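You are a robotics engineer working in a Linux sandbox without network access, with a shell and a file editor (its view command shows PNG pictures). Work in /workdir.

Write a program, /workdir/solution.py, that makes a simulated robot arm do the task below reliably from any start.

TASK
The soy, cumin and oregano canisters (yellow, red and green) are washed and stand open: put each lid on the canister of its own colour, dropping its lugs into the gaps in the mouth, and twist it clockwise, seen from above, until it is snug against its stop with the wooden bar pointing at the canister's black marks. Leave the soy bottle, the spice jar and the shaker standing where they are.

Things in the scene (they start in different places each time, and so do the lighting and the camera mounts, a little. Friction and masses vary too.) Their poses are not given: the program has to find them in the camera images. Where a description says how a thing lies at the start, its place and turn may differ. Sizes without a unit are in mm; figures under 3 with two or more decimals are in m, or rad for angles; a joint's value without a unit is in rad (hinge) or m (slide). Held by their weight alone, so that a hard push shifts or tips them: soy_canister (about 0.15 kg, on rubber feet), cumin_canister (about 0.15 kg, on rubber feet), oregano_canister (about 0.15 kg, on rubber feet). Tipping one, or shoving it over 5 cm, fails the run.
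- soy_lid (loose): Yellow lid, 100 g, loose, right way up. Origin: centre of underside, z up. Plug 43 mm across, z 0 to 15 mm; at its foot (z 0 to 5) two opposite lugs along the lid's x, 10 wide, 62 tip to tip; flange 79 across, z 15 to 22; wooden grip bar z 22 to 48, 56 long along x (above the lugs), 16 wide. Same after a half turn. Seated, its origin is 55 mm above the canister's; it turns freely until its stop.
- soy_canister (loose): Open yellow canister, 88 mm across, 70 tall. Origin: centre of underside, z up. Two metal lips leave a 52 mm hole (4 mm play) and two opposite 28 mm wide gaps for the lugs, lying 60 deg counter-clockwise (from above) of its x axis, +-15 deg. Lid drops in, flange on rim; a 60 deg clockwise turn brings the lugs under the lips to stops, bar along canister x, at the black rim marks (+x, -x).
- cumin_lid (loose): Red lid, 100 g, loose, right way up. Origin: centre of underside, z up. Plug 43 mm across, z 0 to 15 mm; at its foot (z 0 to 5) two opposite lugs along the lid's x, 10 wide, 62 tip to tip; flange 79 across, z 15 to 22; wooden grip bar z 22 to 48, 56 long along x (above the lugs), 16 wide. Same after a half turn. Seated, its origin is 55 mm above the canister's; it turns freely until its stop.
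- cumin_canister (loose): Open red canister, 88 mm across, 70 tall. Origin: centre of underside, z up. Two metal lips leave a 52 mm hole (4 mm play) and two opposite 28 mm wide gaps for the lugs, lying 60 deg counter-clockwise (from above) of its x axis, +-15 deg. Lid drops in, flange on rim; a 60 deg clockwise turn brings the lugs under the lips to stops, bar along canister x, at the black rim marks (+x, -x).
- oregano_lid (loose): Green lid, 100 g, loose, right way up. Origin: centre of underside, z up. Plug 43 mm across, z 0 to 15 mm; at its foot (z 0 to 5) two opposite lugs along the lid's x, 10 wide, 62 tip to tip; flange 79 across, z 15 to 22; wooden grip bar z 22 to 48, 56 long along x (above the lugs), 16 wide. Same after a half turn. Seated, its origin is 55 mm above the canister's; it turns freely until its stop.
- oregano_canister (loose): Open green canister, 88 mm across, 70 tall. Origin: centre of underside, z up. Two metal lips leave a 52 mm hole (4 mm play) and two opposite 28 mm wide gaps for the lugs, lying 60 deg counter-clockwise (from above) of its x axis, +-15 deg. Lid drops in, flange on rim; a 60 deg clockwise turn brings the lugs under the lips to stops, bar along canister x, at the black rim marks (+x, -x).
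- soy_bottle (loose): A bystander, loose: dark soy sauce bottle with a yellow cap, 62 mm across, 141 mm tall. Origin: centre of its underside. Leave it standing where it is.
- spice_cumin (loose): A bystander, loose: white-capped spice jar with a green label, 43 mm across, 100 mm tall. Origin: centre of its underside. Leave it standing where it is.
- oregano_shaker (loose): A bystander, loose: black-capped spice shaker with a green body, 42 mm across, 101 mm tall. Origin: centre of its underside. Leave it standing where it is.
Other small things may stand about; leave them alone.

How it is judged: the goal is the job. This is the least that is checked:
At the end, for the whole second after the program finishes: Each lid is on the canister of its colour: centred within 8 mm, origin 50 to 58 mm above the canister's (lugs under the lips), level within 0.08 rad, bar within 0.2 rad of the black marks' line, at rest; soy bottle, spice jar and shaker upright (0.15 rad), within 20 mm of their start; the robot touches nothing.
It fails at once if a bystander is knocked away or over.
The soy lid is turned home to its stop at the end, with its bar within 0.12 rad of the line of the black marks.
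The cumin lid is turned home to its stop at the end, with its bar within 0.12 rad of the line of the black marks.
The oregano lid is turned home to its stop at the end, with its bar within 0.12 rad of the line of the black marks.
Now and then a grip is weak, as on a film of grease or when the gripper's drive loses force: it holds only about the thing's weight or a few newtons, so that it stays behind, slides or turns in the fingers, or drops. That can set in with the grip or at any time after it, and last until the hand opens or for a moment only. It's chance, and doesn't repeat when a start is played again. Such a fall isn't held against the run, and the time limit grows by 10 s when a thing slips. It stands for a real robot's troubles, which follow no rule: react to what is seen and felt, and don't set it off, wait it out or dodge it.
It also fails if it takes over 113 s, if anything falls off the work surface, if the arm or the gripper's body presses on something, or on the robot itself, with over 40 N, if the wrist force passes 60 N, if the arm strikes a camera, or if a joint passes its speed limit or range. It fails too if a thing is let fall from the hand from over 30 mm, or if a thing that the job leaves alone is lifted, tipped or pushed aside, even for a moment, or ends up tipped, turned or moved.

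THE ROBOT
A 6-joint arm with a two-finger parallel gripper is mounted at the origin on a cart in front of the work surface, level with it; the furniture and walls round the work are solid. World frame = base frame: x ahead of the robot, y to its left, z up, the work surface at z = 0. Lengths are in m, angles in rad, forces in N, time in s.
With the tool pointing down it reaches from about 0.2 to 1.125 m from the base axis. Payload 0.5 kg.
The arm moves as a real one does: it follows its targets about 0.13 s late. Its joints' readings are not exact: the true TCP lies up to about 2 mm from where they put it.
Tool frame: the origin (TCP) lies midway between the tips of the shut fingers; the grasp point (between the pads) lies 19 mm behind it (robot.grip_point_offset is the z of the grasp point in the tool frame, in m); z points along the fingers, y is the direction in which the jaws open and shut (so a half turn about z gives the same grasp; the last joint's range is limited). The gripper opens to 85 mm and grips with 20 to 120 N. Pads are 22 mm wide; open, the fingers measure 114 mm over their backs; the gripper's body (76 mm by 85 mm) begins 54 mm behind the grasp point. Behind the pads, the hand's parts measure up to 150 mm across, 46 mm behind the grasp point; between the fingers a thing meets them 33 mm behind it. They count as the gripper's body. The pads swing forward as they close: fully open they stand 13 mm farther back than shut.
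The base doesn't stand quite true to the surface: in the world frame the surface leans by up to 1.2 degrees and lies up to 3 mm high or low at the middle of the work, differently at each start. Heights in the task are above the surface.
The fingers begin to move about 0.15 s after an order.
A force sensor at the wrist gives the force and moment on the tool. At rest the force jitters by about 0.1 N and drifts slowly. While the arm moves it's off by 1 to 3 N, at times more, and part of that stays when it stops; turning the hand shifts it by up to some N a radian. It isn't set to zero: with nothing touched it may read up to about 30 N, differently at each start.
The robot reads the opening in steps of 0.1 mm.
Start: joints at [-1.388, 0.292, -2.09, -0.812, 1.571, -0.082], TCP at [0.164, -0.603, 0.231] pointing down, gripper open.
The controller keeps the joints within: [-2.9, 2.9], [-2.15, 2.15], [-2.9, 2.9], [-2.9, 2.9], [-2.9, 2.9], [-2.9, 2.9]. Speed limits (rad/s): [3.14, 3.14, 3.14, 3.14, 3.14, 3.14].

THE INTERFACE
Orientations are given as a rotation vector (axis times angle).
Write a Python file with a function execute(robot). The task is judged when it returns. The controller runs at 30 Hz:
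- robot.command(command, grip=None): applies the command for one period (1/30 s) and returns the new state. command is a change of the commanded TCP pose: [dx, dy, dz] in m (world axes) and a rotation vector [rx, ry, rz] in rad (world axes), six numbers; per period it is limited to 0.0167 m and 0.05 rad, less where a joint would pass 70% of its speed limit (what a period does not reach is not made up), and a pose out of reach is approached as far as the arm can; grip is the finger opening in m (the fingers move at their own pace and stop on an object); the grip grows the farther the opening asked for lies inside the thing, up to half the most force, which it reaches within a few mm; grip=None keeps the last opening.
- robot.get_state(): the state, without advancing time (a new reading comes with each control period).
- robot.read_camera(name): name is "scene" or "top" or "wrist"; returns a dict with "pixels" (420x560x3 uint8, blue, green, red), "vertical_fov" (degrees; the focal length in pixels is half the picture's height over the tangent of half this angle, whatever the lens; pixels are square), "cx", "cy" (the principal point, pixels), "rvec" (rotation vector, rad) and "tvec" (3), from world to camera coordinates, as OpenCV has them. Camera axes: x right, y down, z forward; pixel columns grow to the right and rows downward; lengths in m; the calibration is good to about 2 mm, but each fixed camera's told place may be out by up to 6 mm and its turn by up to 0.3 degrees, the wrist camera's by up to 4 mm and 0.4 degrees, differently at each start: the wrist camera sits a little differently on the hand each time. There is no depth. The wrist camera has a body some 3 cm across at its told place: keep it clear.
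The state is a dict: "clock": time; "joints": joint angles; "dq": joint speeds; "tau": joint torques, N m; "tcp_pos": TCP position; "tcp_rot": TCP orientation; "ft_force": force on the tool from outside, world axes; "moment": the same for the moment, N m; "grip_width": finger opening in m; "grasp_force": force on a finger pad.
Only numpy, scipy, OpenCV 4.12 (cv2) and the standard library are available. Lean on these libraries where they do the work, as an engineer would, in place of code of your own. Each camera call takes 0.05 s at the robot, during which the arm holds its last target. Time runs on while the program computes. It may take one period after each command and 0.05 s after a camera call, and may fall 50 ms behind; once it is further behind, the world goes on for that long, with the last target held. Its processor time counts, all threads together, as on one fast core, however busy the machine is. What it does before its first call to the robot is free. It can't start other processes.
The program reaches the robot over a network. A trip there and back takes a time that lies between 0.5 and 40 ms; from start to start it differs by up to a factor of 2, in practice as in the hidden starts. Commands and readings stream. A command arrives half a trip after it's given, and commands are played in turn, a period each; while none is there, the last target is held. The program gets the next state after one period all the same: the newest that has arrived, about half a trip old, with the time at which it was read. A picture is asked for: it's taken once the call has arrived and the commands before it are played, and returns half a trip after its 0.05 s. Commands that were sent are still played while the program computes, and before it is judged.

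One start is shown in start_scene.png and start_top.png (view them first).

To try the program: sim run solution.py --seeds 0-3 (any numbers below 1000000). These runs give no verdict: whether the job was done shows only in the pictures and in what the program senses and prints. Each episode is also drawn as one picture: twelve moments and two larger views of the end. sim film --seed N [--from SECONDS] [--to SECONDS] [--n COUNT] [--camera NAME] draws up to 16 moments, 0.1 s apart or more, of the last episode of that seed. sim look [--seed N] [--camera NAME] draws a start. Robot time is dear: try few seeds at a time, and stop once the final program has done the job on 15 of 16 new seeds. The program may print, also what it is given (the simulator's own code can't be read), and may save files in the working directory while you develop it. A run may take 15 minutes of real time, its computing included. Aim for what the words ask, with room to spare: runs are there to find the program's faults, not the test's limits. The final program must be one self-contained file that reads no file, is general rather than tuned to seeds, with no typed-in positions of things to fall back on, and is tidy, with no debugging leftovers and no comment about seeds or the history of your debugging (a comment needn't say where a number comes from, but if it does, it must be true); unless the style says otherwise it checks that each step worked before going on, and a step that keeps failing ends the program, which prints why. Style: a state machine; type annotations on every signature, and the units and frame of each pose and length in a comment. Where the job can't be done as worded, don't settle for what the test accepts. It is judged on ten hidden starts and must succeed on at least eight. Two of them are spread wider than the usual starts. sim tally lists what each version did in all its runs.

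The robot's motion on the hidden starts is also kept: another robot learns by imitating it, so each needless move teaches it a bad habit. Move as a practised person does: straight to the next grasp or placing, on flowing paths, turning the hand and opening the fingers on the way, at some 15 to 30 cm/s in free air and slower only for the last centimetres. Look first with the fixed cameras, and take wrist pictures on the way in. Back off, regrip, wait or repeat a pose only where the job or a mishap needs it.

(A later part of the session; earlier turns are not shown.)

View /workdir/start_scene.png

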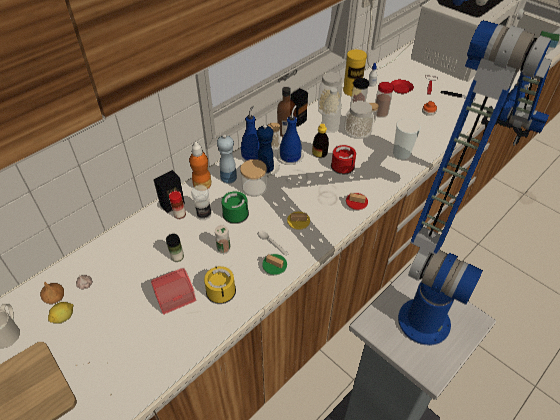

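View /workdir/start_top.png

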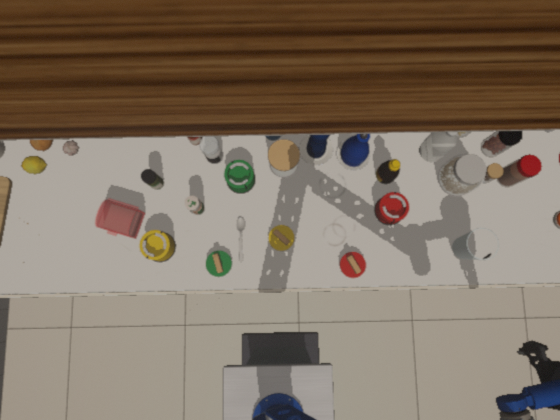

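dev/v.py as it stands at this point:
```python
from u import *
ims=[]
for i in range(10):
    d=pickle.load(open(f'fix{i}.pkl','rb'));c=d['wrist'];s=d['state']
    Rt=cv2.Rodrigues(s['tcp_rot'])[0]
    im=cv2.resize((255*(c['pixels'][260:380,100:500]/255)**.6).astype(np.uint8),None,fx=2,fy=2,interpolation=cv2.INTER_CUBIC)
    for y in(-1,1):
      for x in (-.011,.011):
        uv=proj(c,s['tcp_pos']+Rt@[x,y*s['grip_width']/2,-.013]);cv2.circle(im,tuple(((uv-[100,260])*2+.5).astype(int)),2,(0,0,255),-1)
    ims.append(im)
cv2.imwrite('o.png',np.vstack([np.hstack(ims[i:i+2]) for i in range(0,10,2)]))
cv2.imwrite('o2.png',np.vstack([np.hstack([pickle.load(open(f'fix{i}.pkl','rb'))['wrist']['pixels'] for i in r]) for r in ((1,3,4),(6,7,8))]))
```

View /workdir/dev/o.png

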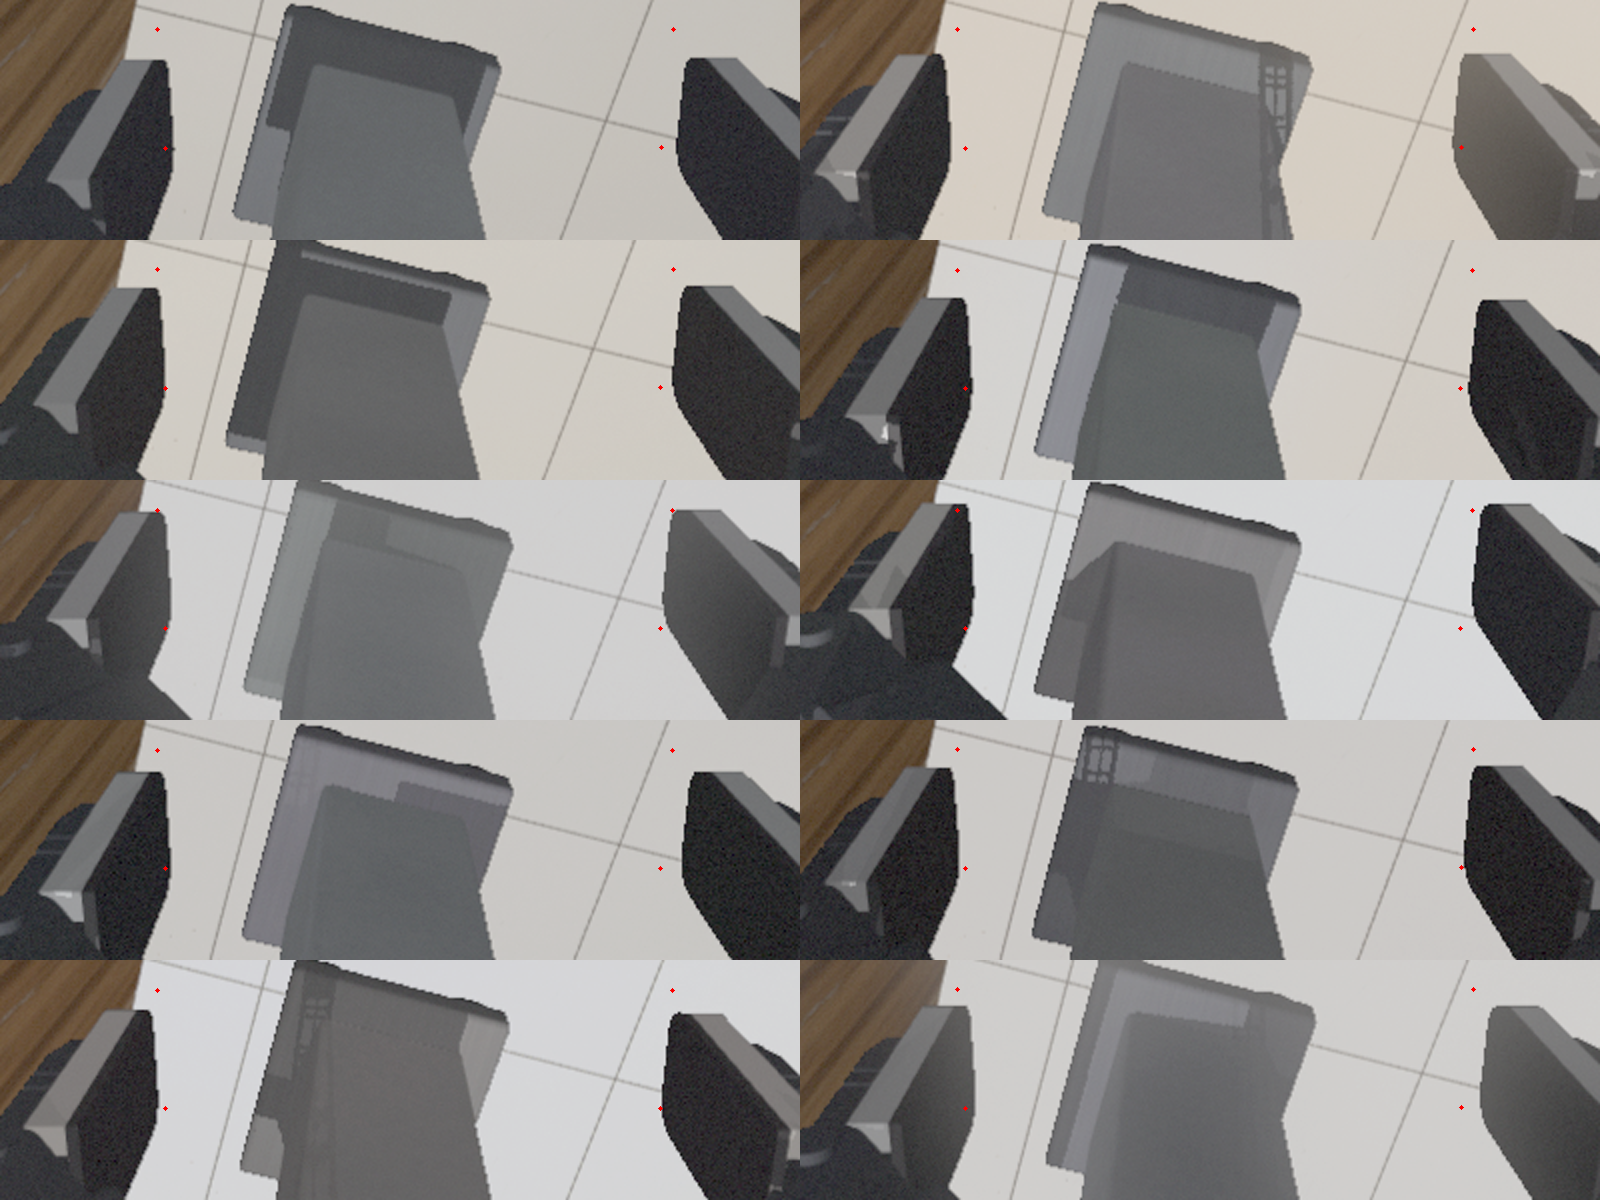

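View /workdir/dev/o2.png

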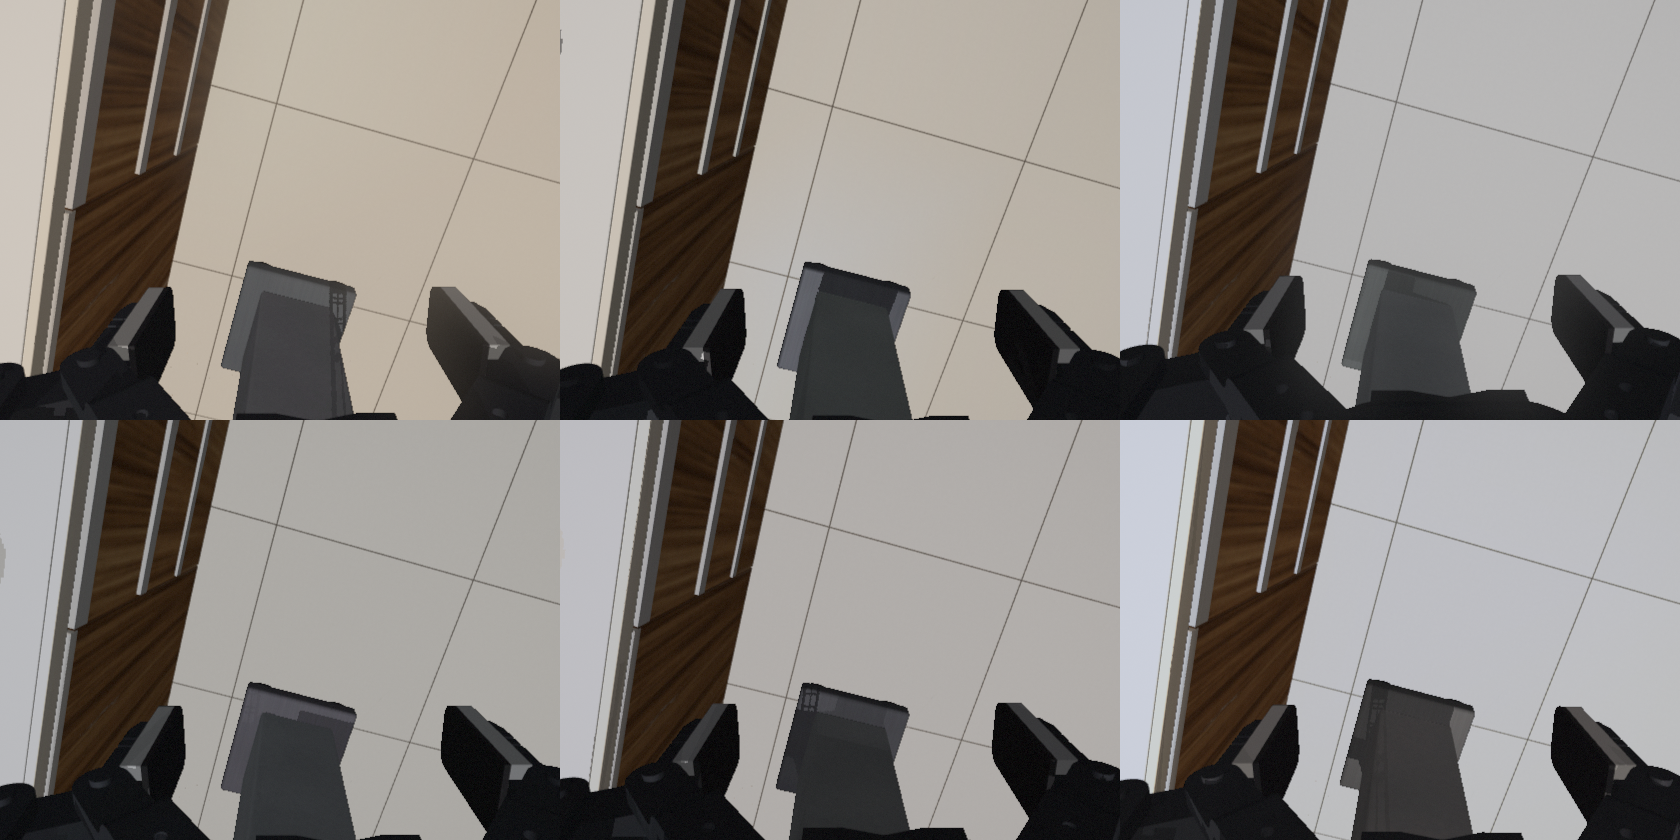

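```bash
cd /workdir/dev; cat > part1.py <<'E'
"""Put three bayonet lids on the canisters of their colour and twist them home.

Units are m, rad, N and s throughout.  Frames:
  world     the robot's base: x ahead, y left, z up.
  tool      origin at the TCP, z along the fingers, y across the jaws; the wrist camera is on +x.
  lid       origin at the centre of the underside, z up, x along the bar and the lugs.
  canister  origin at the centre of the underside, z up, x through the black marks.
A "yaw" is the direction of a frame's x axis, counter-clockwise about world z.
"""
from __future__ import annotations

import itertools
from dataclasses import dataclass, field
from enum import Enum, auto
from typing import Any, Callable, Iterator, Sequence

import cv2
import numpy as np
from scipy.spatial.transform import Rotation

Array = np.ndarray

# ------------------------------------------------------------------ the things (m, own frames)
CAN_RADIUS = 0.044
CAN_HEIGHT = 0.070
FLANGE_RADIUS = 0.0395
FLANGE_Z = (0.015, 0.022)
BAR_HALF = (0.028, 0.008)        # half length and half width
BAR_TOP = 0.048
SEAT_Z = 0.055                   # origin of a seated lid, canister frame
GAP_YAW = np.radians(60)         # the gaps in the mouth, canister frame
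HUES = {"soy": np.radians(82), "cumin": np.radians(30), "oregano": np.radians(164)}  # see paint_map


# ------------------------------------------------------------------ geometry
@dataclass(frozen=True)
class Pose:
    """A frame within a parent frame: origin p (m) and axes R."""
    p: Array
    R: Array

    def __matmul__(self, other: Pose) -> Pose:
        return Pose(self.apply(other.p), self.R @ other.R)

    def inv(self) -> Pose:
        return Pose(-self.R.T @ self.p, self.R.T)

    def apply(self, points: Array) -> Array:
        """Points (m) of this frame, in the parent frame."""
        return points @ self.R.T + self.p

    def moved(self, step: Array) -> Pose:
        """Shifted by step[:3] (m) and turned about its origin by step[3:] (rad), in parent axes."""
        return Pose(self.p + step[:3], matrix(step[3:]) @ self.R)

    def step_to(self, other: Pose) -> Array:
        """The step that `moved` needs to reach the other pose."""
        return np.r_[other.p - self.p, Rotation.from_matrix(other.R @ self.R.T).as_rotvec()]

    def raised(self, dz: float) -> Pose:
        """Shifted by dz (m) along the parent's z."""
        return Pose(self.p + (0.0, 0.0, dz), self.R)

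    @property
    def yaw(self) -> float:
        return float(np.arctan2(self.R[1, 0], self.R[0, 0]))

    @property
    def tilt(self) -> float:
        """Angle (rad) between this frame's z and the parent's."""
        return float(np.arccos(np.clip(self.R[2, 2], -1.0, 1.0)))


def matrix(rotvec: Sequence[float]) -> Array:
    return cv2.Rodrigues(np.array(rotvec, float))[0]


def level(p: Sequence[float], yaw: float) -> Pose:
    """An upright frame at p (m) with the given yaw (rad), both in the parent frame."""
    return Pose(np.array(p, float), matrix((0.0, 0.0, yaw)))


def fold(angle: float) -> float:
    """An angle (rad) between two-ended things, brought within a quarter turn of zero."""
    return (angle + np.pi / 2) % np.pi - np.pi / 2


# ------------------------------------------------------------------ shapes for the cameras
@dataclass(frozen=True)
class Part:
    """A convex solid: its vertices (m, the thing's frame), and whether it has the thing's colour."""
    vertices: Array
    painted: bool


Shape = Sequence[Part]           # drawn in order, later parts over earlier ones


def arc(radius: float, z: float, angles: Array) -> Array:
    """Points on a level circle (radius and z in m, angles in rad)."""
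    return np.c_[radius * np.cos(angles), radius * np.sin(angles), np.full(len(angles), z)]


def box(xs: Sequence[float], ys: Sequence[float], zs: Sequence[float]) -> Array:
    """Corners of the box between the given bounds (m)."""
    return np.array(list(itertools.product(xs, ys, zs)))


def cylinder(radius: float, zs: Sequence[float]) -> Array:
    """Vertices of an upright cylinder between the heights zs (m)."""
    return np.vstack([arc(radius, z, np.linspace(0, 2 * np.pi, 40, endpoint=False)) for z in zs])


def make_bar() -> Part:
    """The wooden bar with its rounded edges (m, lid frame)."""
    (x, y), r = BAR_HALF, 0.0018
    return Part(np.vstack([box((-x, x), (r - y, y - r), (FLANGE_Z[1], BAR_TOP - r)),
                           box((r - x, x - r), (-y, y), (FLANGE_Z[1], BAR_TOP - r)),
                           box((r - x, x - r), (r - y, y - r), (BAR_TOP,))]), False)


def make_lips() -> list[Part]:
    """The two lips, of three straight pieces each (m, canister frame)."""
    top, under = CAN_HEIGHT - 0.0005, CAN_HEIGHT - 0.005
    piece = np.vstack([box((0.026,), (-0.010, 0.010), (top, under)),
                       box((0.032,), (-0.010, 0.010), (under,)),
                       arc(0.035, top, np.linspace(-0.29, 0.29, 4))])
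    return [Part(level((0, 0, 0), np.radians(centre + side)).apply(piece), False)
            for centre in (-30, 150) for side in (-38, 0, 38)]


def make_marks() -> list[Part]:
    """The black marks where they cross the rim (m, canister frame)."""
    return [Part(box((s * 0.0392, s * 0.0448), (-0.0022, 0.0022), (CAN_HEIGHT,)), False) for s in (-1, 1)]


CAN_BODY = Part(cylinder(CAN_RADIUS - 0.0002, (0.004, CAN_HEIGHT - 0.0005)), True)
FLANGE = Part(cylinder(FLANGE_RADIUS - 0.0002, (FLANGE_Z[0] + 0.0005, FLANGE_Z[1] - 0.0005)), True)
BAR = make_bar()
LID: Shape = [FLANGE, BAR]
CANISTER: Shape = [CAN_BODY, *make_lips(), *make_marks()]


def placed(shape: Shape, pose: Pose) -> list[Part]:
    """The shape moved to a pose in another frame."""
    return [Part(pose.apply(part.vertices), part.painted) for part in shape]


def hand_solids(opening: float) -> list[Array]:
    """Convex solids (m, tool frame) that enclose the fingers and their links at an opening (m)."""
    solids = []
    for side in (-1, 1):
        y = side * opening / 2
        solids.append(box((-0.013, 0.013), (y - side * 0.002, y + side * 0.011), (0.002, -0.045)))
        solids.append(np.vstack([box((-0.016, 0.016), (y, y + side * 0.016), (-0.022,)),
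                                 box((-0.021, 0.021), (y, y + side * 0.030), (-0.048,)),
                                 box((-0.021, 0.021), (side * 0.005, side * 0.080), (-0.085,))]))
    return solids


# ------------------------------------------------------------------ vision
@dataclass
class View:
    """A white-balanced picture with its projection from the world, and what blocks the sight."""
    pixels: Array
    projection: Array            # 3x4, world (m) to pixels
    blockers: list[Array] = field(default_factory=list)  # convex solids, vertices in m, world

    @classmethod
    def of(cls, shot: dict[str, Any], shift: Array) -> View:
        """From a camera's answer; shift (m, world) corrects the camera's told place."""
        pixels = shot["pixels"]
        focal = pixels.shape[0] / 2 / np.tan(np.radians(shot["vertical_fov"]) / 2)
        lens = np.array([[focal, 0, shot["cx"]], [0, focal, shot["cy"]], [0, 0, 1]])
        R = matrix(shot["rvec"])
        some = pixels[::12, ::12].reshape(-1, 3).astype(np.float32)
        pale = some[some.min(1) >= np.percentile(some.min(1), 80)]
        white = np.median(pale, axis=0)
        balanced = cv2.transform(pixels, np.diag(white.mean() / white))
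        return cls(balanced, lens @ np.c_[R, np.ravel(shot["tvec"]) - R @ shift])


def project(projection: Array, points: Array) -> Array:
    """Pixels of points given in m."""
    q = points @ projection[:, :3].T + projection[:, 3]
    return q[:, :2] / q[:, 2:]


def paint_map(pixels: Array, hue: float) -> Array:
    """How strongly each pixel has the hue (rad, in the plane of r-g and r+g-2b), lit or shaded."""
    b, g, r = cv2.split(pixels.astype(np.float32))
    light = (b + g + r) / 3 + 12
    u, v = (r - g) / (light * 2 ** 0.5), (r + g - 2 * b) / (light * 6 ** 0.5)
    c, s = float(np.cos(hue)), float(np.sin(hue))
    return np.maximum(u * c + v * s - np.abs(v * c - u * s), 0)


def fill_hull(canvas: Array, points: Array, value: float) -> None:
    hull = cv2.convexHull(np.round(np.clip(points, -4000, 4000) * 16).astype(np.int32))
    cv2.fillConvexPoly(canvas, hull, value, shift=4)


class Patch:
    """The paint of one hue in a view, mapped on to a level square of the world."""

    def __init__(self, view: View, hue: float, centre: Array, half: float, cell: float) -> None:
        """The square is about centre (m, world), half (m) to each side, in cells of cell (m)."""
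        self.cell = cell
        self.size = (int(2 * half / cell),) * 2
        self.to_world = np.array([[cell, 0, centre[0] - half], [0, cell, centre[1] - half], [0, 0, centre[2]]])
        to_picture = view.projection @ np.vstack([self.to_world, (0, 0, 1)])
        self.projection = np.linalg.solve(to_picture, view.projection)   # world (m) to cells
        flags = cv2.INTER_LINEAR | cv2.WARP_INVERSE_MAP
        self.paint = paint_map(cv2.warpPerspective(view.pixels, to_picture, self.size, flags=flags), hue)
        seen = cv2.warpPerspective(np.ones(view.pixels.shape[:2], np.uint8), to_picture, self.size, flags=flags)
        for solid in view.blockers:
            fill_hull(seen, project(self.projection, solid), 0)
        self.seen = cv2.erode(seen, np.ones((3, 3), np.uint8))

    def draw(self, shape: Shape, pose: Pose) -> Array:
        """Where the paint of the shape would show at a pose in the world."""
        canvas = np.zeros(self.size, np.float32)
        for part in shape:
            fill_hull(canvas, project(self.projection, pose.apply(part.vertices)), float(part.painted))
        return canvas

    def match(self, shape: Shape, pose: Pose, reach: float) -> tuple[float, Pose]:
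        """The best correlation within reach (m) of a pose (world), and the shifted pose that has it."""
        n = int(reach / self.cell)
        drawn = self.draw(shape, pose)[n:-n, n:-n]
        near = cv2.dilate(drawn, np.ones((3, 3), np.uint8), iterations=int(0.008 / self.cell))
        near, seen = np.float32(near > 0), np.float32(self.seen)

        def total(image: Array, template: Array) -> Array:
            return cv2.matchTemplate(image, template, cv2.TM_CCORR)

        paint = self.paint * seen
        count = total(seen, near) + 1
        sum_p, sum_d = total(paint, near), total(seen, drawn)
        spread = (total(paint * paint, near) - sum_p ** 2 / count) * (sum_d - sum_d ** 2 / count)
        score = (total(paint, drawn) - sum_p * sum_d / count) / np.sqrt(np.maximum(spread, 0) + (0.02 * count) ** 2)
        score[sum_d < 0.1 * drawn.sum()] = 0
        _, best, _, (col, row) = cv2.minMaxLoc(score)
        return best, Pose(pose.p + np.array([col - n, row - n, 0]) * self.cell, pose.R)

    def outline(self, shape: Shape, pose: Pose) -> tuple[Array, Array]:
        """Visible points (m, the shape's frame) where paint ends, and the directions out of the paint."""
        points, normals = [], []
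        for part in shape:
            flat = project(self.projection, pose.apply(part.vertices))
            ring = cv2.convexHull(np.float32(flat), returnPoints=False).ravel()
            nxt = np.roll(ring, -1)
            along = flat[nxt] - flat[ring]
            length = np.linalg.norm(along, axis=1) + 1e-9
            ends = np.cumsum(length)
            at = np.arange(0.0007 / self.cell, ends[-1], 0.0015 / self.cell)
            k = np.searchsorted(ends, at)
            rest = ((ends[k] - at) / length[k])[:, None]
            points.append(part.vertices[ring[k]] * rest + part.vertices[nxt[k]] * (1 - rest))
            normals.append(along[k, ::-1] / length[k, None] * ((1, -1) if part.painted else (-1, 1)))
        points, normals = np.vstack(points), np.vstack(normals)
        flat = project(self.projection, pose.apply(points))
        sides = np.array([-0.002, -0.001, 0.001, 0.002]) / self.cell
        drawn = sample(self.draw(shape, pose), flat, normals, sides)
        keep = (drawn[:, :2].min(1) > 0.5) & (drawn[:, 2:].max(1) < 0.5)
        keep &= sample(np.float32(self.seen), flat, normals, sides).min(1) > 0.99
        return points[keep], normals[keep]


def sample(image: Array, points: Array, normals: Array, offsets: Array) -> Array:
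    """The image along each point's normal (all in pixels): one row for each point."""
    at = np.float32(points[:, None] + offsets[:, None] * normals[:, None])
    return cv2.remap(image, at, None, cv2.INTER_LINEAR)


def find_edges(image: Array, points: Array, normals: Array, reach: float) -> tuple[Array, Array]:
    """Distance (pixels) along each normal to the steepest fall within reach, and the size of the fall."""
    offsets = np.arange(-np.ceil(reach) - 2, np.ceil(reach) + 2.1, 0.5)
    profile = sample(image, points, normals, offsets)
    fall = cv2.GaussianBlur(profile[:, :-4] - profile[:, 4:], (5, 1), 1.0)
    offsets, rows = offsets[2:-2], np.arange(len(points))
    k = 1 + np.argmax(fall[:, 1:-1] * (1 - 0.4 * (offsets[1:-1] / offsets[-1]) ** 2), axis=1)
    a, b, c = fall[rows, k - 1], fall[rows, k], fall[rows, k + 1]
    return offsets[k] + 0.5 * np.clip((c - a) / np.maximum(2 * (2 * b - a - c), 1e-6), -1, 1), b


def fit_step(projection: Array, pose: Pose, points: Array, normals: Array, misses: Array,
             weights: Array, prior: Pose, prior_info: Array) -> tuple[Pose, Array]:
    """One Gauss-Newton step that moves points (m, in pose's frame) by misses (pixels) along normals."""
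    flat = project(projection, pose.apply(points))
    slopes = np.column_stack([((project(projection, pose.moved(step).apply(points)) - flat) * normals).sum(1)
                              for step in 1e-5 * np.eye(6)]) / 1e-5
    info = slopes.T @ (slopes * weights[:, None]) + prior_info
    return pose.moved(np.linalg.solve(info, slopes.T @ (misses * weights) + prior_info @ pose.step_to(prior))), info


@dataclass(frozen=True)
class Estimate:
    """A pose with the covariance of its error (m and rad, in the parent's axes)."""
    pose: Pose
    cov: Array

    @classmethod
    def of(cls, pose: Pose, xy: float, z: float, tilt: float, yaw: float) -> Estimate:
        """From standard deviations: xy and z in m, tilt and yaw in rad."""
        return cls(pose, np.diag(np.square([xy, xy, z, tilt, tilt, yaw])))

    def loosened(self, xy: float, z: float, yaw: float) -> Estimate:
        """With further standard deviations (m, m, rad) added."""
        return Estimate(self.pose, self.cov + Estimate.of(self.pose, xy, z, 0.0, yaw).cov)


def refine(view: View, hue: float, shape: Shape, prior: Estimate, start: Pose,
           cell: float, reaches: Sequence[float]) -> tuple[Estimate, float, float]:
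    """Fit the shape's outline to the picture, from start (world), seeking edges within reaches (m).

    Returns the estimate, the share of the outline that lies on an edge, and that share's length (m).
    """
    patch = Patch(view, hue, start.apply(shape[-1].vertices.mean(0) * (0, 0, 1)), 0.075, cell)
    pose, prior_info = start, np.linalg.inv(prior.cov)
    for reach in reaches:
        points, normals = patch.outline(shape, pose)
        if len(points) < 20:
            return prior, 0.0, 0.0
        misses, falls = find_edges(patch.paint, project(patch.projection, pose.apply(points)), normals, reach / cell)
        strength = np.clip(falls / max(0.6 * np.percentile(falls, 80), 0.05), 0, 1) ** 2
        weights = strength / (1 + (misses * cell / (0.35 * reach)) ** 2) ** 2 / 2.0 ** 2
        pose, info = fit_step(patch.projection, pose, points, normals, misses, weights, prior.pose, prior_info)
    on_edge = (np.abs(misses) < 2) & (strength > 0.2)
    return Estimate(pose, np.linalg.inv(info)), float(on_edge.mean()), 0.0015 * float(on_edge.sum())


def search(view: View, hue: float, shape: Shape, centre: Array, half: float,
           heights: Sequence[float]) -> tuple[float, Pose | None]:
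    """The best level pose (world) of a shape within half (m) of centre (m, world), and its score.

    The heights (m, world) are those at which its origin may be.
    """
    top = shape[0].vertices[:, 2].max()
    wide = Patch(view, hue, np.r_[centre[:2], np.mean(heights) + top], half, 0.004)
    paint = wide.paint * wide.seen
    blobs = cv2.GaussianBlur(paint, (0, 0), 5) - cv2.GaussianBlur(paint, (0, 0), 12)
    peaks = np.argwhere((blobs == cv2.dilate(blobs, np.ones((9, 9), np.uint8))) & (blobs > 0.03))
    best: tuple[float, Pose | None] = (0.0, None)
    for row, col in sorted(peaks, key=lambda peak: -blobs[tuple(peak)])[:4]:
        spot = wide.to_world @ (col, row, 1)
        for z in heights:
            patch = Patch(view, hue, np.r_[spot[:2], z + top], 0.09, 0.0025)
            for yaw in np.arange(0, np.pi, np.pi / 9):
                found = patch.match(shape, level((*spot[:2], z), yaw), 0.03)
                best = max(best, found, key=lambda pair: pair[0])
    return best


def wrist_camera_shift(shot: dict[str, Any], tool: Pose, opening: float) -> Array:
    """The wrist camera's true place less its told place (m, tool frame), from the open fingertips."""
    view = View.of(shot, np.zeros(3))
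    grey = cv2.cvtColor(view.pixels, cv2.COLOR_BGR2GRAY).astype(np.float32)
    dark = np.clip((0.9 - grey / np.percentile(grey, 75)) / 0.3, 0, 1)
    tip_x, tip_z = 0.0093, -0.0160                    # the tips' visible corner, tool frame
    points, outward = [], []
    for side in (-1, 1):
        y = side * opening / 2
        points += [(x, y, tip_z) for x in np.linspace(-0.005, 0.004, 12)]
        points += [(tip_x, y + side * d, tip_z) for d in np.linspace(0.002, 0.005, 8)]
        outward += [(side * -1.0, 0.0)] * 12 + [(0.0, -1.0)] * 8
    points, normals = np.array(points), np.array(outward)
    prior = Estimate.of(tool, 0.004, 0.004, 1e-5, 1e-5)
    pose = tool
    for reach in (18, 12, 6, 3, 3):
        misses, falls = find_edges(dark, project(view.projection, pose.apply(points)), normals, reach)
        weights = np.clip(falls, 0, 1) ** 2 / (1 + (misses / (0.5 * reach)) ** 2)
        pose, _ = fit_step(view.projection, pose, points, normals, misses, weights, tool, np.linalg.inv(prior.cov))
    return tool.R.T @ (tool.p - pose.p)
E
cat > t1.py <<'E'
from part1 import *
import pickle,time
np.set_printoptions(precision=2,suppress=True,linewidth=200)
cv2.setNumThreads(1)
def overlay(view,hue,shape,pose,cell=.0005):
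    c=pose.apply(shape[-1].vertices.mean(0)*(0,0,1))
    p=Patch(view,hue,c,.06,cell); H=view.projection@np.vstack([p.to_world,(0,0,1)])
    im=cv2.warpPerspective(view.pixels,H,p.size,flags=cv2.INTER_LINEAR|cv2.WARP_INVERSE_MAP)
    im[p.seen==0]=im[p.seen==0]//2+np.uint8([100,0,0])
    pts,n=p.outline(shape,pose)
    for u,v in project(p.projection,pose.apply(pts)): 
        if 0<=v<len(im)-1 and 0<=u<len(im)-1: im[int(v+.5),int(u+.5)]=(255,255,0)
    return im
def sheet(ims,n,f='o.png'):
    ims=list(ims)
    while len(ims)%n: ims.append(0*ims[0])
    cv2.imwrite(f,np.vstack([np.hstack(ims[i:i+n]) for i in range(0,len(ims),n)]))
if __name__=='__main__':
  ims=[];sh=[]
  for i in range(10):
    d=pickle.load(open(f'fix{i}.pkl','rb'));s=d['state']
    sh.append(wrist_camera_shift(d['wrist'],Pose(s['tcp_pos'],matrix(s['tcp_rot'])),s['grip_width'])*1000)
    t=time.time();v=View.of(d['top'],np.zeros(3));out=[]
    for n,h in HUES.items():
        for shape in (LID,CANISTER):
            sc,p=search(v,h,shape,np.array([.55,0]),.55,[0.])
            e,a,b=refine(v,h,shape,Estimate.of(p,.01,.0001,1e-4,.3),p,.0015,(.006,.005,.004,.004))
            out.append(f'{sc:.2f}/{a:.2f} {e.pose.p[0]:.3f} {e.pose.p[1]:.3f} {np.degrees(fold(e.pose.yaw)):.0f}|');ims.append(overlay(v,h,shape,e.pose,.0006))
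    print(i,*out,round(time.time()-t,2))
  print(np.array(sh),np.mean(sh,0))
  sheet(ims,6)
E
python3 t1.py
```

View /workdir/dev/o.png

```text
0 0.83/1.00 0.422 0.146 8| 0.85/0.97 0.617 -0.200 -26| 0.83/0.80 0.413 -0.117 -39| 0.84/0.89 0.553 0.322 -22| 0.83/0.85 0.533 -0.099 38| 0.84/0.87 0.638 -0.023 -0| 0.47
1 0.78/0.98 0.503 -0.046 85| 0.84/0.95 0.662 0.059 25| 0.78/0.81 0.521 0.294 -13| 0.86/0.83 0.516 -0.196 -0| 0.83/0.69 0.531 -0.315 3| 0.80/0.73 0.652 0.185 -16| 0.4
2 0.75/0.94 0.487 0.250 -23| 0.83/0.92 0.669 0.119 4| 0.81/0.81 0.475 -0.242 79| 0.84/0.81 0.515 -0.115 -0| 0.84/0.97 0.483 0.007 -5| 0.81/0.94 0.619 -0.020 -15| 0.48
3 0.84/1.00 0.511 -0.009 3| 0.84/0.94 0.700 0.099 -22| 0.84/0.78 0.472 -0.199 1| 0.84/0.75 0.643 -0.107 -19| 0.83/0.82 0.500 0.233 59| 0.84/0.74 0.661 0.237 -19| 0.59
4 0.72/0.81 0.557 0.285 87| 0.83/0.94 0.598 -0.032 -21| 0.83/0.82 0.510 -0.166 -61| 0.84/0.84 0.649 -0.173 -0| 0.84/0.93 0.431 -0.070 -4| 0.82/0.92 0.632 0.192 3| 0.59
5 0.72/0.91 0.444 -0.030 -77| 0.81/0.89 0.508 -0.184 -18| 0.79/0.79 0.562 -0.291 -14| 0.83/0.84 0.620 0.179 -19| 0.84/0.80 0.534 0.294 60| 0.82/0.74 0.632 0.054 -22| 0.59
6 0.75/0.89 0.453 0.189 -3| 0.79/0.94 0.621 0.308 -6| 0.88/1.00 0.444 -0.013 -42| 0.78/0.96 0.593 -0.333 20| 0.86/0.94 0.530 -0.110 -40| 0.78/0.92 0.678 -0.142 -3| 0.59
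7 0.76/0.98 0.460 -0.109 -5| 0.86/0.95 0.645 0.288 -17| 0.78/0.91 0.453 -0.309 70| 0.80/0.82 0.545 -0.018 -17| 0.85/0.97 0.530 0.267 -21| 0.81/0.88 0.598 -0.296 25| 0.59
8 0.73/0.97 0.462 0.206 58| 0.86/0.95 0.577 0.255 17| 0.83/0.89 0.485 -0.066 85| 0.84/0.92 0.620 -0.102 -18| 0.84/0.88 0.488 -0.238 17| 0.81/0.87 0.603 -0.294 3| 0.43
9 0.75/0.99 0.484 0.176 -61| 0.85/0.97 0.471 -0.078 17| 0.83/0.92 0.485 -0.201 -82| 0.83/0.82 0.573 0.272 -21| 0.83/0.93 0.443 0.055 -75| 0.82/0.87 0.639 -0.257 17| 0.42
[[ 2.8  -1.89 -1.66]
 [ 2.18  2.03 -2.16]
 [ 0.36 -0.79 -1.13]
 [ 3.24 -1.28 -2.94]
 [-0.6  -0.72 -5.65]
 [-2.55 -1.71 -4.11]
 [ 0.47 -1.89  0.34]
 [ 0.69  0.43 -1.79]
 [ 1.68  0.64 -1.59]
 [ 0.46 -2.3  -1.65]] [ 0.87 -0.75 -2.23]
```

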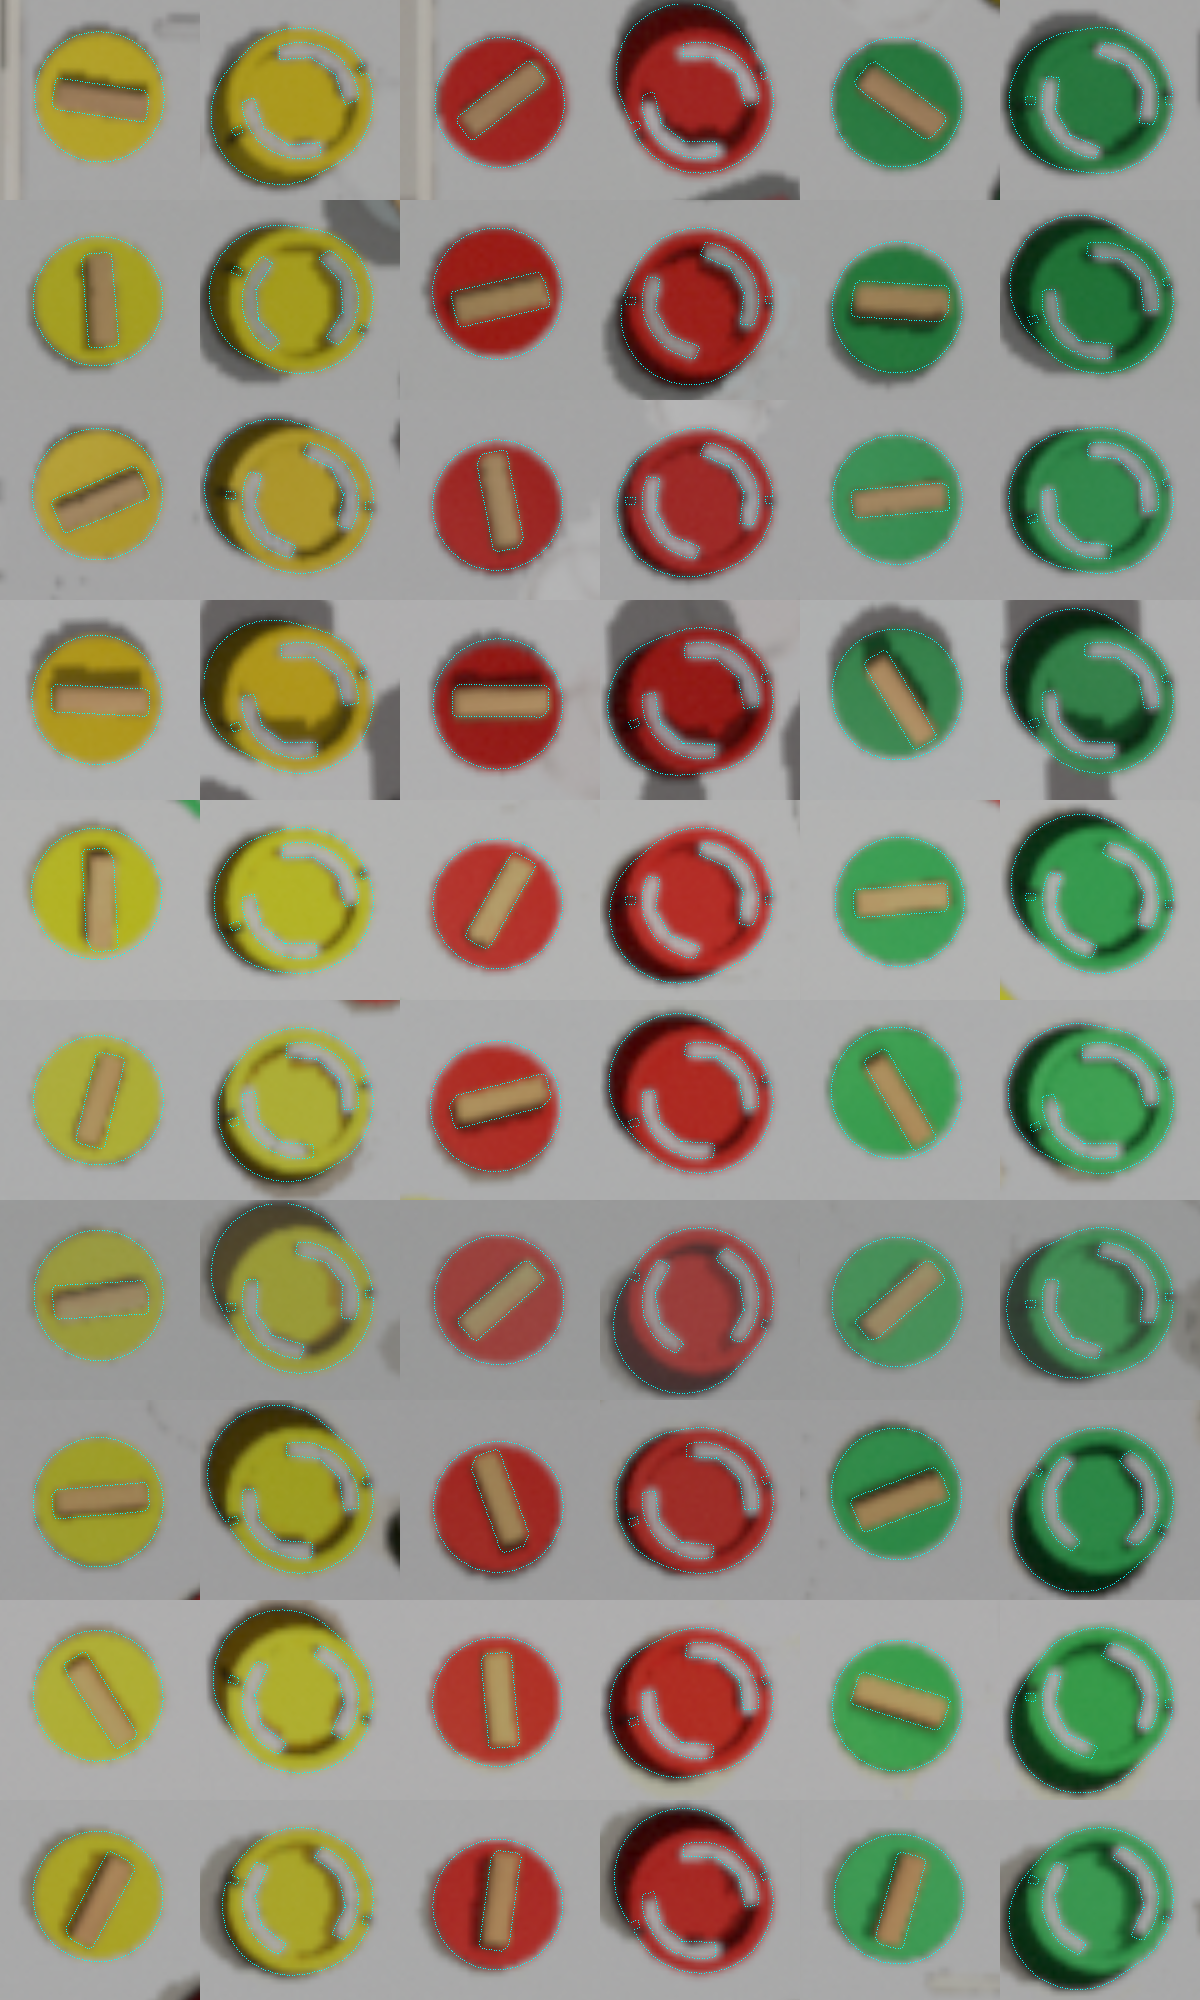

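```bash
cd /workdir/dev; python3 - <<'E'
s=open('part1.py').read()
s=s.replace('''            for yaw in np.arange(0, np.pi, np.pi / 9):
                found = patch.match(shape, level((*spot[:2], z), yaw), 0.03)
                best = max(best, found, key=lambda pair: pair[0])
    return best
''','''            trials = [level((*spot[:2], z), yaw) for yaw in np.arange(0, np.pi, np.pi / 9)]
            best = max([best, *(patch.match(shape, pose, 0.03) for pose in trials)], key=lambda pair: pair[0])
    score, rough = best
    if rough is None:
        return best
    patch = Patch(view, hue, rough.p + (0, 0, top), 0.075, 0.001)
    trials = [level(rough.p, rough.yaw + turn) for turn in np.radians(np.arange(-14, 15, 2))]
    return score, max((patch.match(shape, pose, 0.004) for pose in trials), key=lambda pair: pair[0])[1]
''').replace("0.0093, -0.0160","0.0084, -0.0138")
open('part1.py','w').write(s)
E
python3 t1.py | head -3
cat > t2.py <<'E'
from t1 import *
log,pics=pickle.load(open('ex1.pkl','rb'))
d=pickle.load(open('fix0.pkl','rb'));s=d['state'];T0=Pose(s['tcp_pos'],matrix(s['tcp_rot']))
def campose(c):
    R=matrix(c['rvec']);return Pose(-R.T@c['tvec'],R.T)
mount=T0.inv()@campose(d['wrist'])
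sh=wrist_camera_shift(d['wrist'],T0,s['grip_width']);print(sh*1000)
v=View.of(d['top'],np.zeros(3));W={}
for n,h in HUES.items():
    for k,shape in (('lid',LID),('can',CANISTER)):
        sc,p=search(v,h,shape,np.array([.55,0]),.55,[0.]);W[n,k]=refine(v,h,shape,Estimate.of(p,.01,.0001,1e-4,.03),p,.0015,(.004,.004))[0].pose;print(n,k,W[n,k].p*1000,np.degrees(fold(W[n,k].yaw)))
ims=[];held=None
for (n,k),p0 in W.items():
  for c in pics:
    if c['tag'] in('sc','top'):continue
    tool=campose(c)@mount.inv();v=View.of(c,tool.R@sh);w=c['state']['grip_width']
    v.blockers=[tool.apply(x) for x in hand_solids(w)]
    p=p0;shape=LID if k=='lid' else CANISTER
    H=Pose(np.array([0,0,.03]),np.diag([1.,-1,-1]))
    inhand=w<.02 and (n,k)==('cumin','lid')
    if inhand: p=tool@H
    elif w<.02: v.blockers+=[(tool@H).apply(cylinder(.043,(.015,.022)))]
    t=time.time()
    pa=Patch(v,HUES[n],p.p+(0,0,shape[0].vertices[:,2].max()),.085,.0015)
    sc,p1=pa.match(shape,p,.018)
    if sc<.5: continue
    e,a,b=refine(v,HUES[n],shape,Estimate.of(p,.01,.01,.1 if inhand else .008,.05),p1,.0006,(.005,.003,.002,.002))
    q=tool.inv()@e.pose if inhand else e.pose
    print(n,k,c['tag'].ljust(8),f'{sc:.2f} {a:.2f} {b:.2f}',q.p*1000,f'{np.degrees(fold(q.yaw)):.1f}',np.degrees(e.pose.R[:2,2]),np.sqrt(np.diag(e.cov))*1000,f'yaw {np.degrees(tool.yaw):.0f}',round(time.time()-t,3))
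    ims.append(overlay(v,HUES[n],shape,e.pose,.0005))
sheet(ims,7)
E
python3 t2.py
```

View /workdir/dev/o.png

```text
0 0.83/1.00 0.423 0.146 8| 0.85/0.94 0.617 -0.200 -28| 0.83/0.98 0.416 -0.118 -37| 0.84/0.94 0.553 0.323 -31| 0.83/0.78 0.534 -0.100 33| 0.84/0.93 0.636 -0.024 -3| 1.06
1 0.78/1.00 0.503 -0.046 87| 0.84/0.96 0.662 0.059 27| 0.78/0.83 0.522 0.294 -13| 0.86/0.81 0.516 -0.196 0| 0.83/0.74 0.531 -0.315 5| 0.80/0.88 0.653 0.186 -14| 0.88
2 0.75/0.98 0.487 0.250 -22| 0.83/0.96 0.670 0.120 6| 0.81/0.83 0.475 -0.241 79| 0.84/0.81 0.515 -0.115 -0| 0.84/1.00 0.483 0.007 -9| 0.81/0.88 0.618 -0.020 -12| 0.8
[ 1.92 -1.88  0.51]
soy lid [422.5  145.73  -0.  ] 8.177535823253754
soy can [ 616.99 -199.6    -0.  ] -27.79349970391779
cumin lid [ 415.96 -117.59   -0.  ] -37.705694108237395
cumin can [552.96 323.42  -0.  ] -30.139804079120594
oregano lid [533.96 -99.54  -0.  ] 33.86195251152023
oregano can [635.62 -23.75  -0.  ] -4.017670318701581
soy can a60      0.93 1.00 0.31 [ 615.36 -198.1    -0.17] -28.3 [ 0.29 -0.27] [0.33 0.54 1.28 5.75 5.11 9.69] yaw -19 0.02
soy can overcan  0.90 1.00 0.56 [ 614.65 -199.07   -1.25] -27.7 [-0.02 -0.02] [0.51 0.51 0.51 7.84 7.89 6.4 ] yaw -0 0.021
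soy can b20      0.91 0.99 0.32 [ 614.87 -198.97   -1.02] -27.8 [ 0.12 -0.13] [0.53 0.52 1.03 7.74 7.53 8.85] yaw -14 0.019
cumin lid a60      0.95 1.00 0.10 [ 412.03 -115.66    1.79] -36.9 [-0.01  0.03] [ 1.08  2.98  5.17  7.88  7.95 26.68] yaw -19 0.015
cumin lid b20      0.96 1.00 0.15 [ 409.21 -115.27   -4.69] -37.3 [-0.15 -0.01] [ 1.87  0.34  3.53  7.65  7.56 20.8 ] yaw -14 0.014
cumin lid overlid  0.92 1.00 0.35 [ 412.73 -116.     -1.5 ] -36.4 [-0.38 -0.44] [0.27 0.23 0.82 6.16 6.94 8.64] yaw -37 0.015
cumin lid c12      0.92 1.00 0.34 [ 412.66 -116.1    -1.21] -36.4 [-0.4  -0.44] [0.27 0.23 0.8  6.21 6.96 8.64] yaw -37 0.014
cumin lid low      0.93 1.00 0.32 [ 412.37 -116.48   -0.38] -36.4 [-0.41 -0.39] [0.29 0.23 0.74 6.24 6.98 8.37] yaw -37 0.016
cumin lid at       0.93 1.00 0.21 [ 411.93 -117.06    0.87] -36.4 [-0.26 -0.13] [ 0.4   0.3   0.91  7.18  7.24 10.51] yaw -37 0.016
cumin lid closed   0.95 1.00 0.14 [-2.95 -0.75 30.31] 0.2 [-3.    0.46] [ 1.19  0.84  2.01 40.28 55.26 23.65] yaw -37 0.015
cumin lid held     0.95 1.00 0.14 [-3.22 -0.61 30.33] 0.1 [-2.14  0.24] [ 1.18  0.79  2.05 37.88 56.26 23.34] yaw -37 0.014
cumin lid carry50  0.97 1.00 0.14 [-2.81 -0.78 30.44] 0.2 [-2.73 -2.54] [ 1.07  1.    2.1  46.87 48.51 23.63] yaw 23 0.014
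cumin lid near     0.88 1.00 0.14 [-2.88 -0.68 30.43] 0.2 [-0.72 -2.89] [ 0.86  1.22  2.1  57.3  41.16 23.73] yaw 52 0.015
cumin lid hover    0.72 0.72 0.10 [-2.8  -0.75 30.35] 0.3 [-0.66 -3.18] [ 0.93  1.31  2.2  60.74 43.61 26.03] yaw 52 0.015
cumin lid hover2   0.64 0.66 0.09 [-3.23 -0.7  29.64] 0.4 [-0.23 -2.17] [ 0.96  1.49  2.36 67.61 42.42 26.65] yaw 52 0.016
cumin can carry50  0.94 0.99 0.11 [546.42 325.39   1.6 ] -28.3 [ 0.09 -0.  ] [ 0.44  1.45  3.62  7.75  6.12 24.36] yaw 23 0.019
cumin can near     0.93 0.98 0.51 [546.68 322.16   4.42] -28.6 [-0.   -0.08] [0.51 0.5  0.44 7.79 7.85 6.23] yaw 52 0.021
cumin can hover    0.91 1.00 0.14 [546.44 322.7    5.17] -29.3 [-0.07 -0.63] [ 0.36  0.34  2.83  5.51  6.23 21.93] yaw 52 0.019
cumin can hover2   0.97 1.00 0.10 [546.28 322.35   0.51] -30.2 [ 0.06 -0.2 ] [ 0.45  0.36  4.08  6.97  7.67 45.53] yaw 52 0.019
oregano lid a60      0.95 1.00 0.24 [531.99 -93.17  -1.68] 33.8 [-0.17 -0.02] [ 0.24  0.9   1.56  7.39  7.21 16.11] yaw -19 0.015
oregano lid overcan  0.92 1.00 0.32 [529.88 -95.3   -1.85] 34.2 [-0.05  0.04] [ 0.34  0.39  0.99  6.28  7.06 12.24] yaw -0 0.016
oregano lid b20      0.92 1.00 0.39 [531.12 -95.64  -1.03] 34.4 [-0.15 -0.05] [0.22 0.29 0.77 5.88 6.38 9.88] yaw -14 0.016
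oregano lid overlid  0.94 1.00 0.35 [532.63 -96.16   0.16] 34.2 [0.03 0.  ] [0.26 0.25 0.82 6.22 7.14 8.48] yaw -37 0.016
oregano lid c12      0.94 1.00 0.35 [532.52 -96.22   0.32] 34.2 [ 0.07 -0.03] [0.26 0.25 0.78 6.18 7.1  8.4 ] yaw -37 0.015
oregano lid low      0.95 1.00 0.30 [532.2 -96.7   1.4] 34.3 [ 0.09 -0.  ] [0.27 0.32 0.8  6.33 7.01 8.31] yaw -37 0.014
oregano lid at       0.96 1.00 0.17 [531.79 -97.08   2.24] 34.5 [ 0.08 -0.05] [ 0.31  0.51  1.49  7.36  7.68 15.28] yaw -37 0.014
oregano lid closed   0.96 1.00 0.17 [531.79 -97.05   2.18] 34.5 [ 0.09 -0.05] [ 0.31  0.51  1.5   7.36  7.68 15.24] yaw -37 0.014
oregano lid held     0.93 1.00 0.35 [532.64 -96.15   0.03] 34.2 [ 0.06 -0.01] [0.26 0.25 0.82 6.22 7.14 8.49] yaw -37 0.015
oregano can overcan  0.91 0.98 0.34 [633.02 -21.     1.59] -4.8 [ 0.01 -0.09] [ 0.26  0.47  1.17  4.9   4.39 13.2 ] yaw -0 0.019
oregano can b20      0.91 0.99 0.24 [633.41 -21.19   2.48] -4.7 [ 0.14 -0.14] [ 0.31  0.69  1.84  5.35  4.68 12.06] yaw -14 0.018
oregano can overlid  0.60 1.00 0.05 [635.12 -20.3    1.01] -4.0 [-0.  0.] [ 3.34  3.15  8.22  7.99  7.99 47.11] yaw -37 0.018
oregano can held     0.54 1.00 0.05 [635.03 -20.45   1.36] -4.0 [0. 0.] [ 3.38  3.24  8.28  7.99  7.99 47.25] yaw -37 0.018
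```

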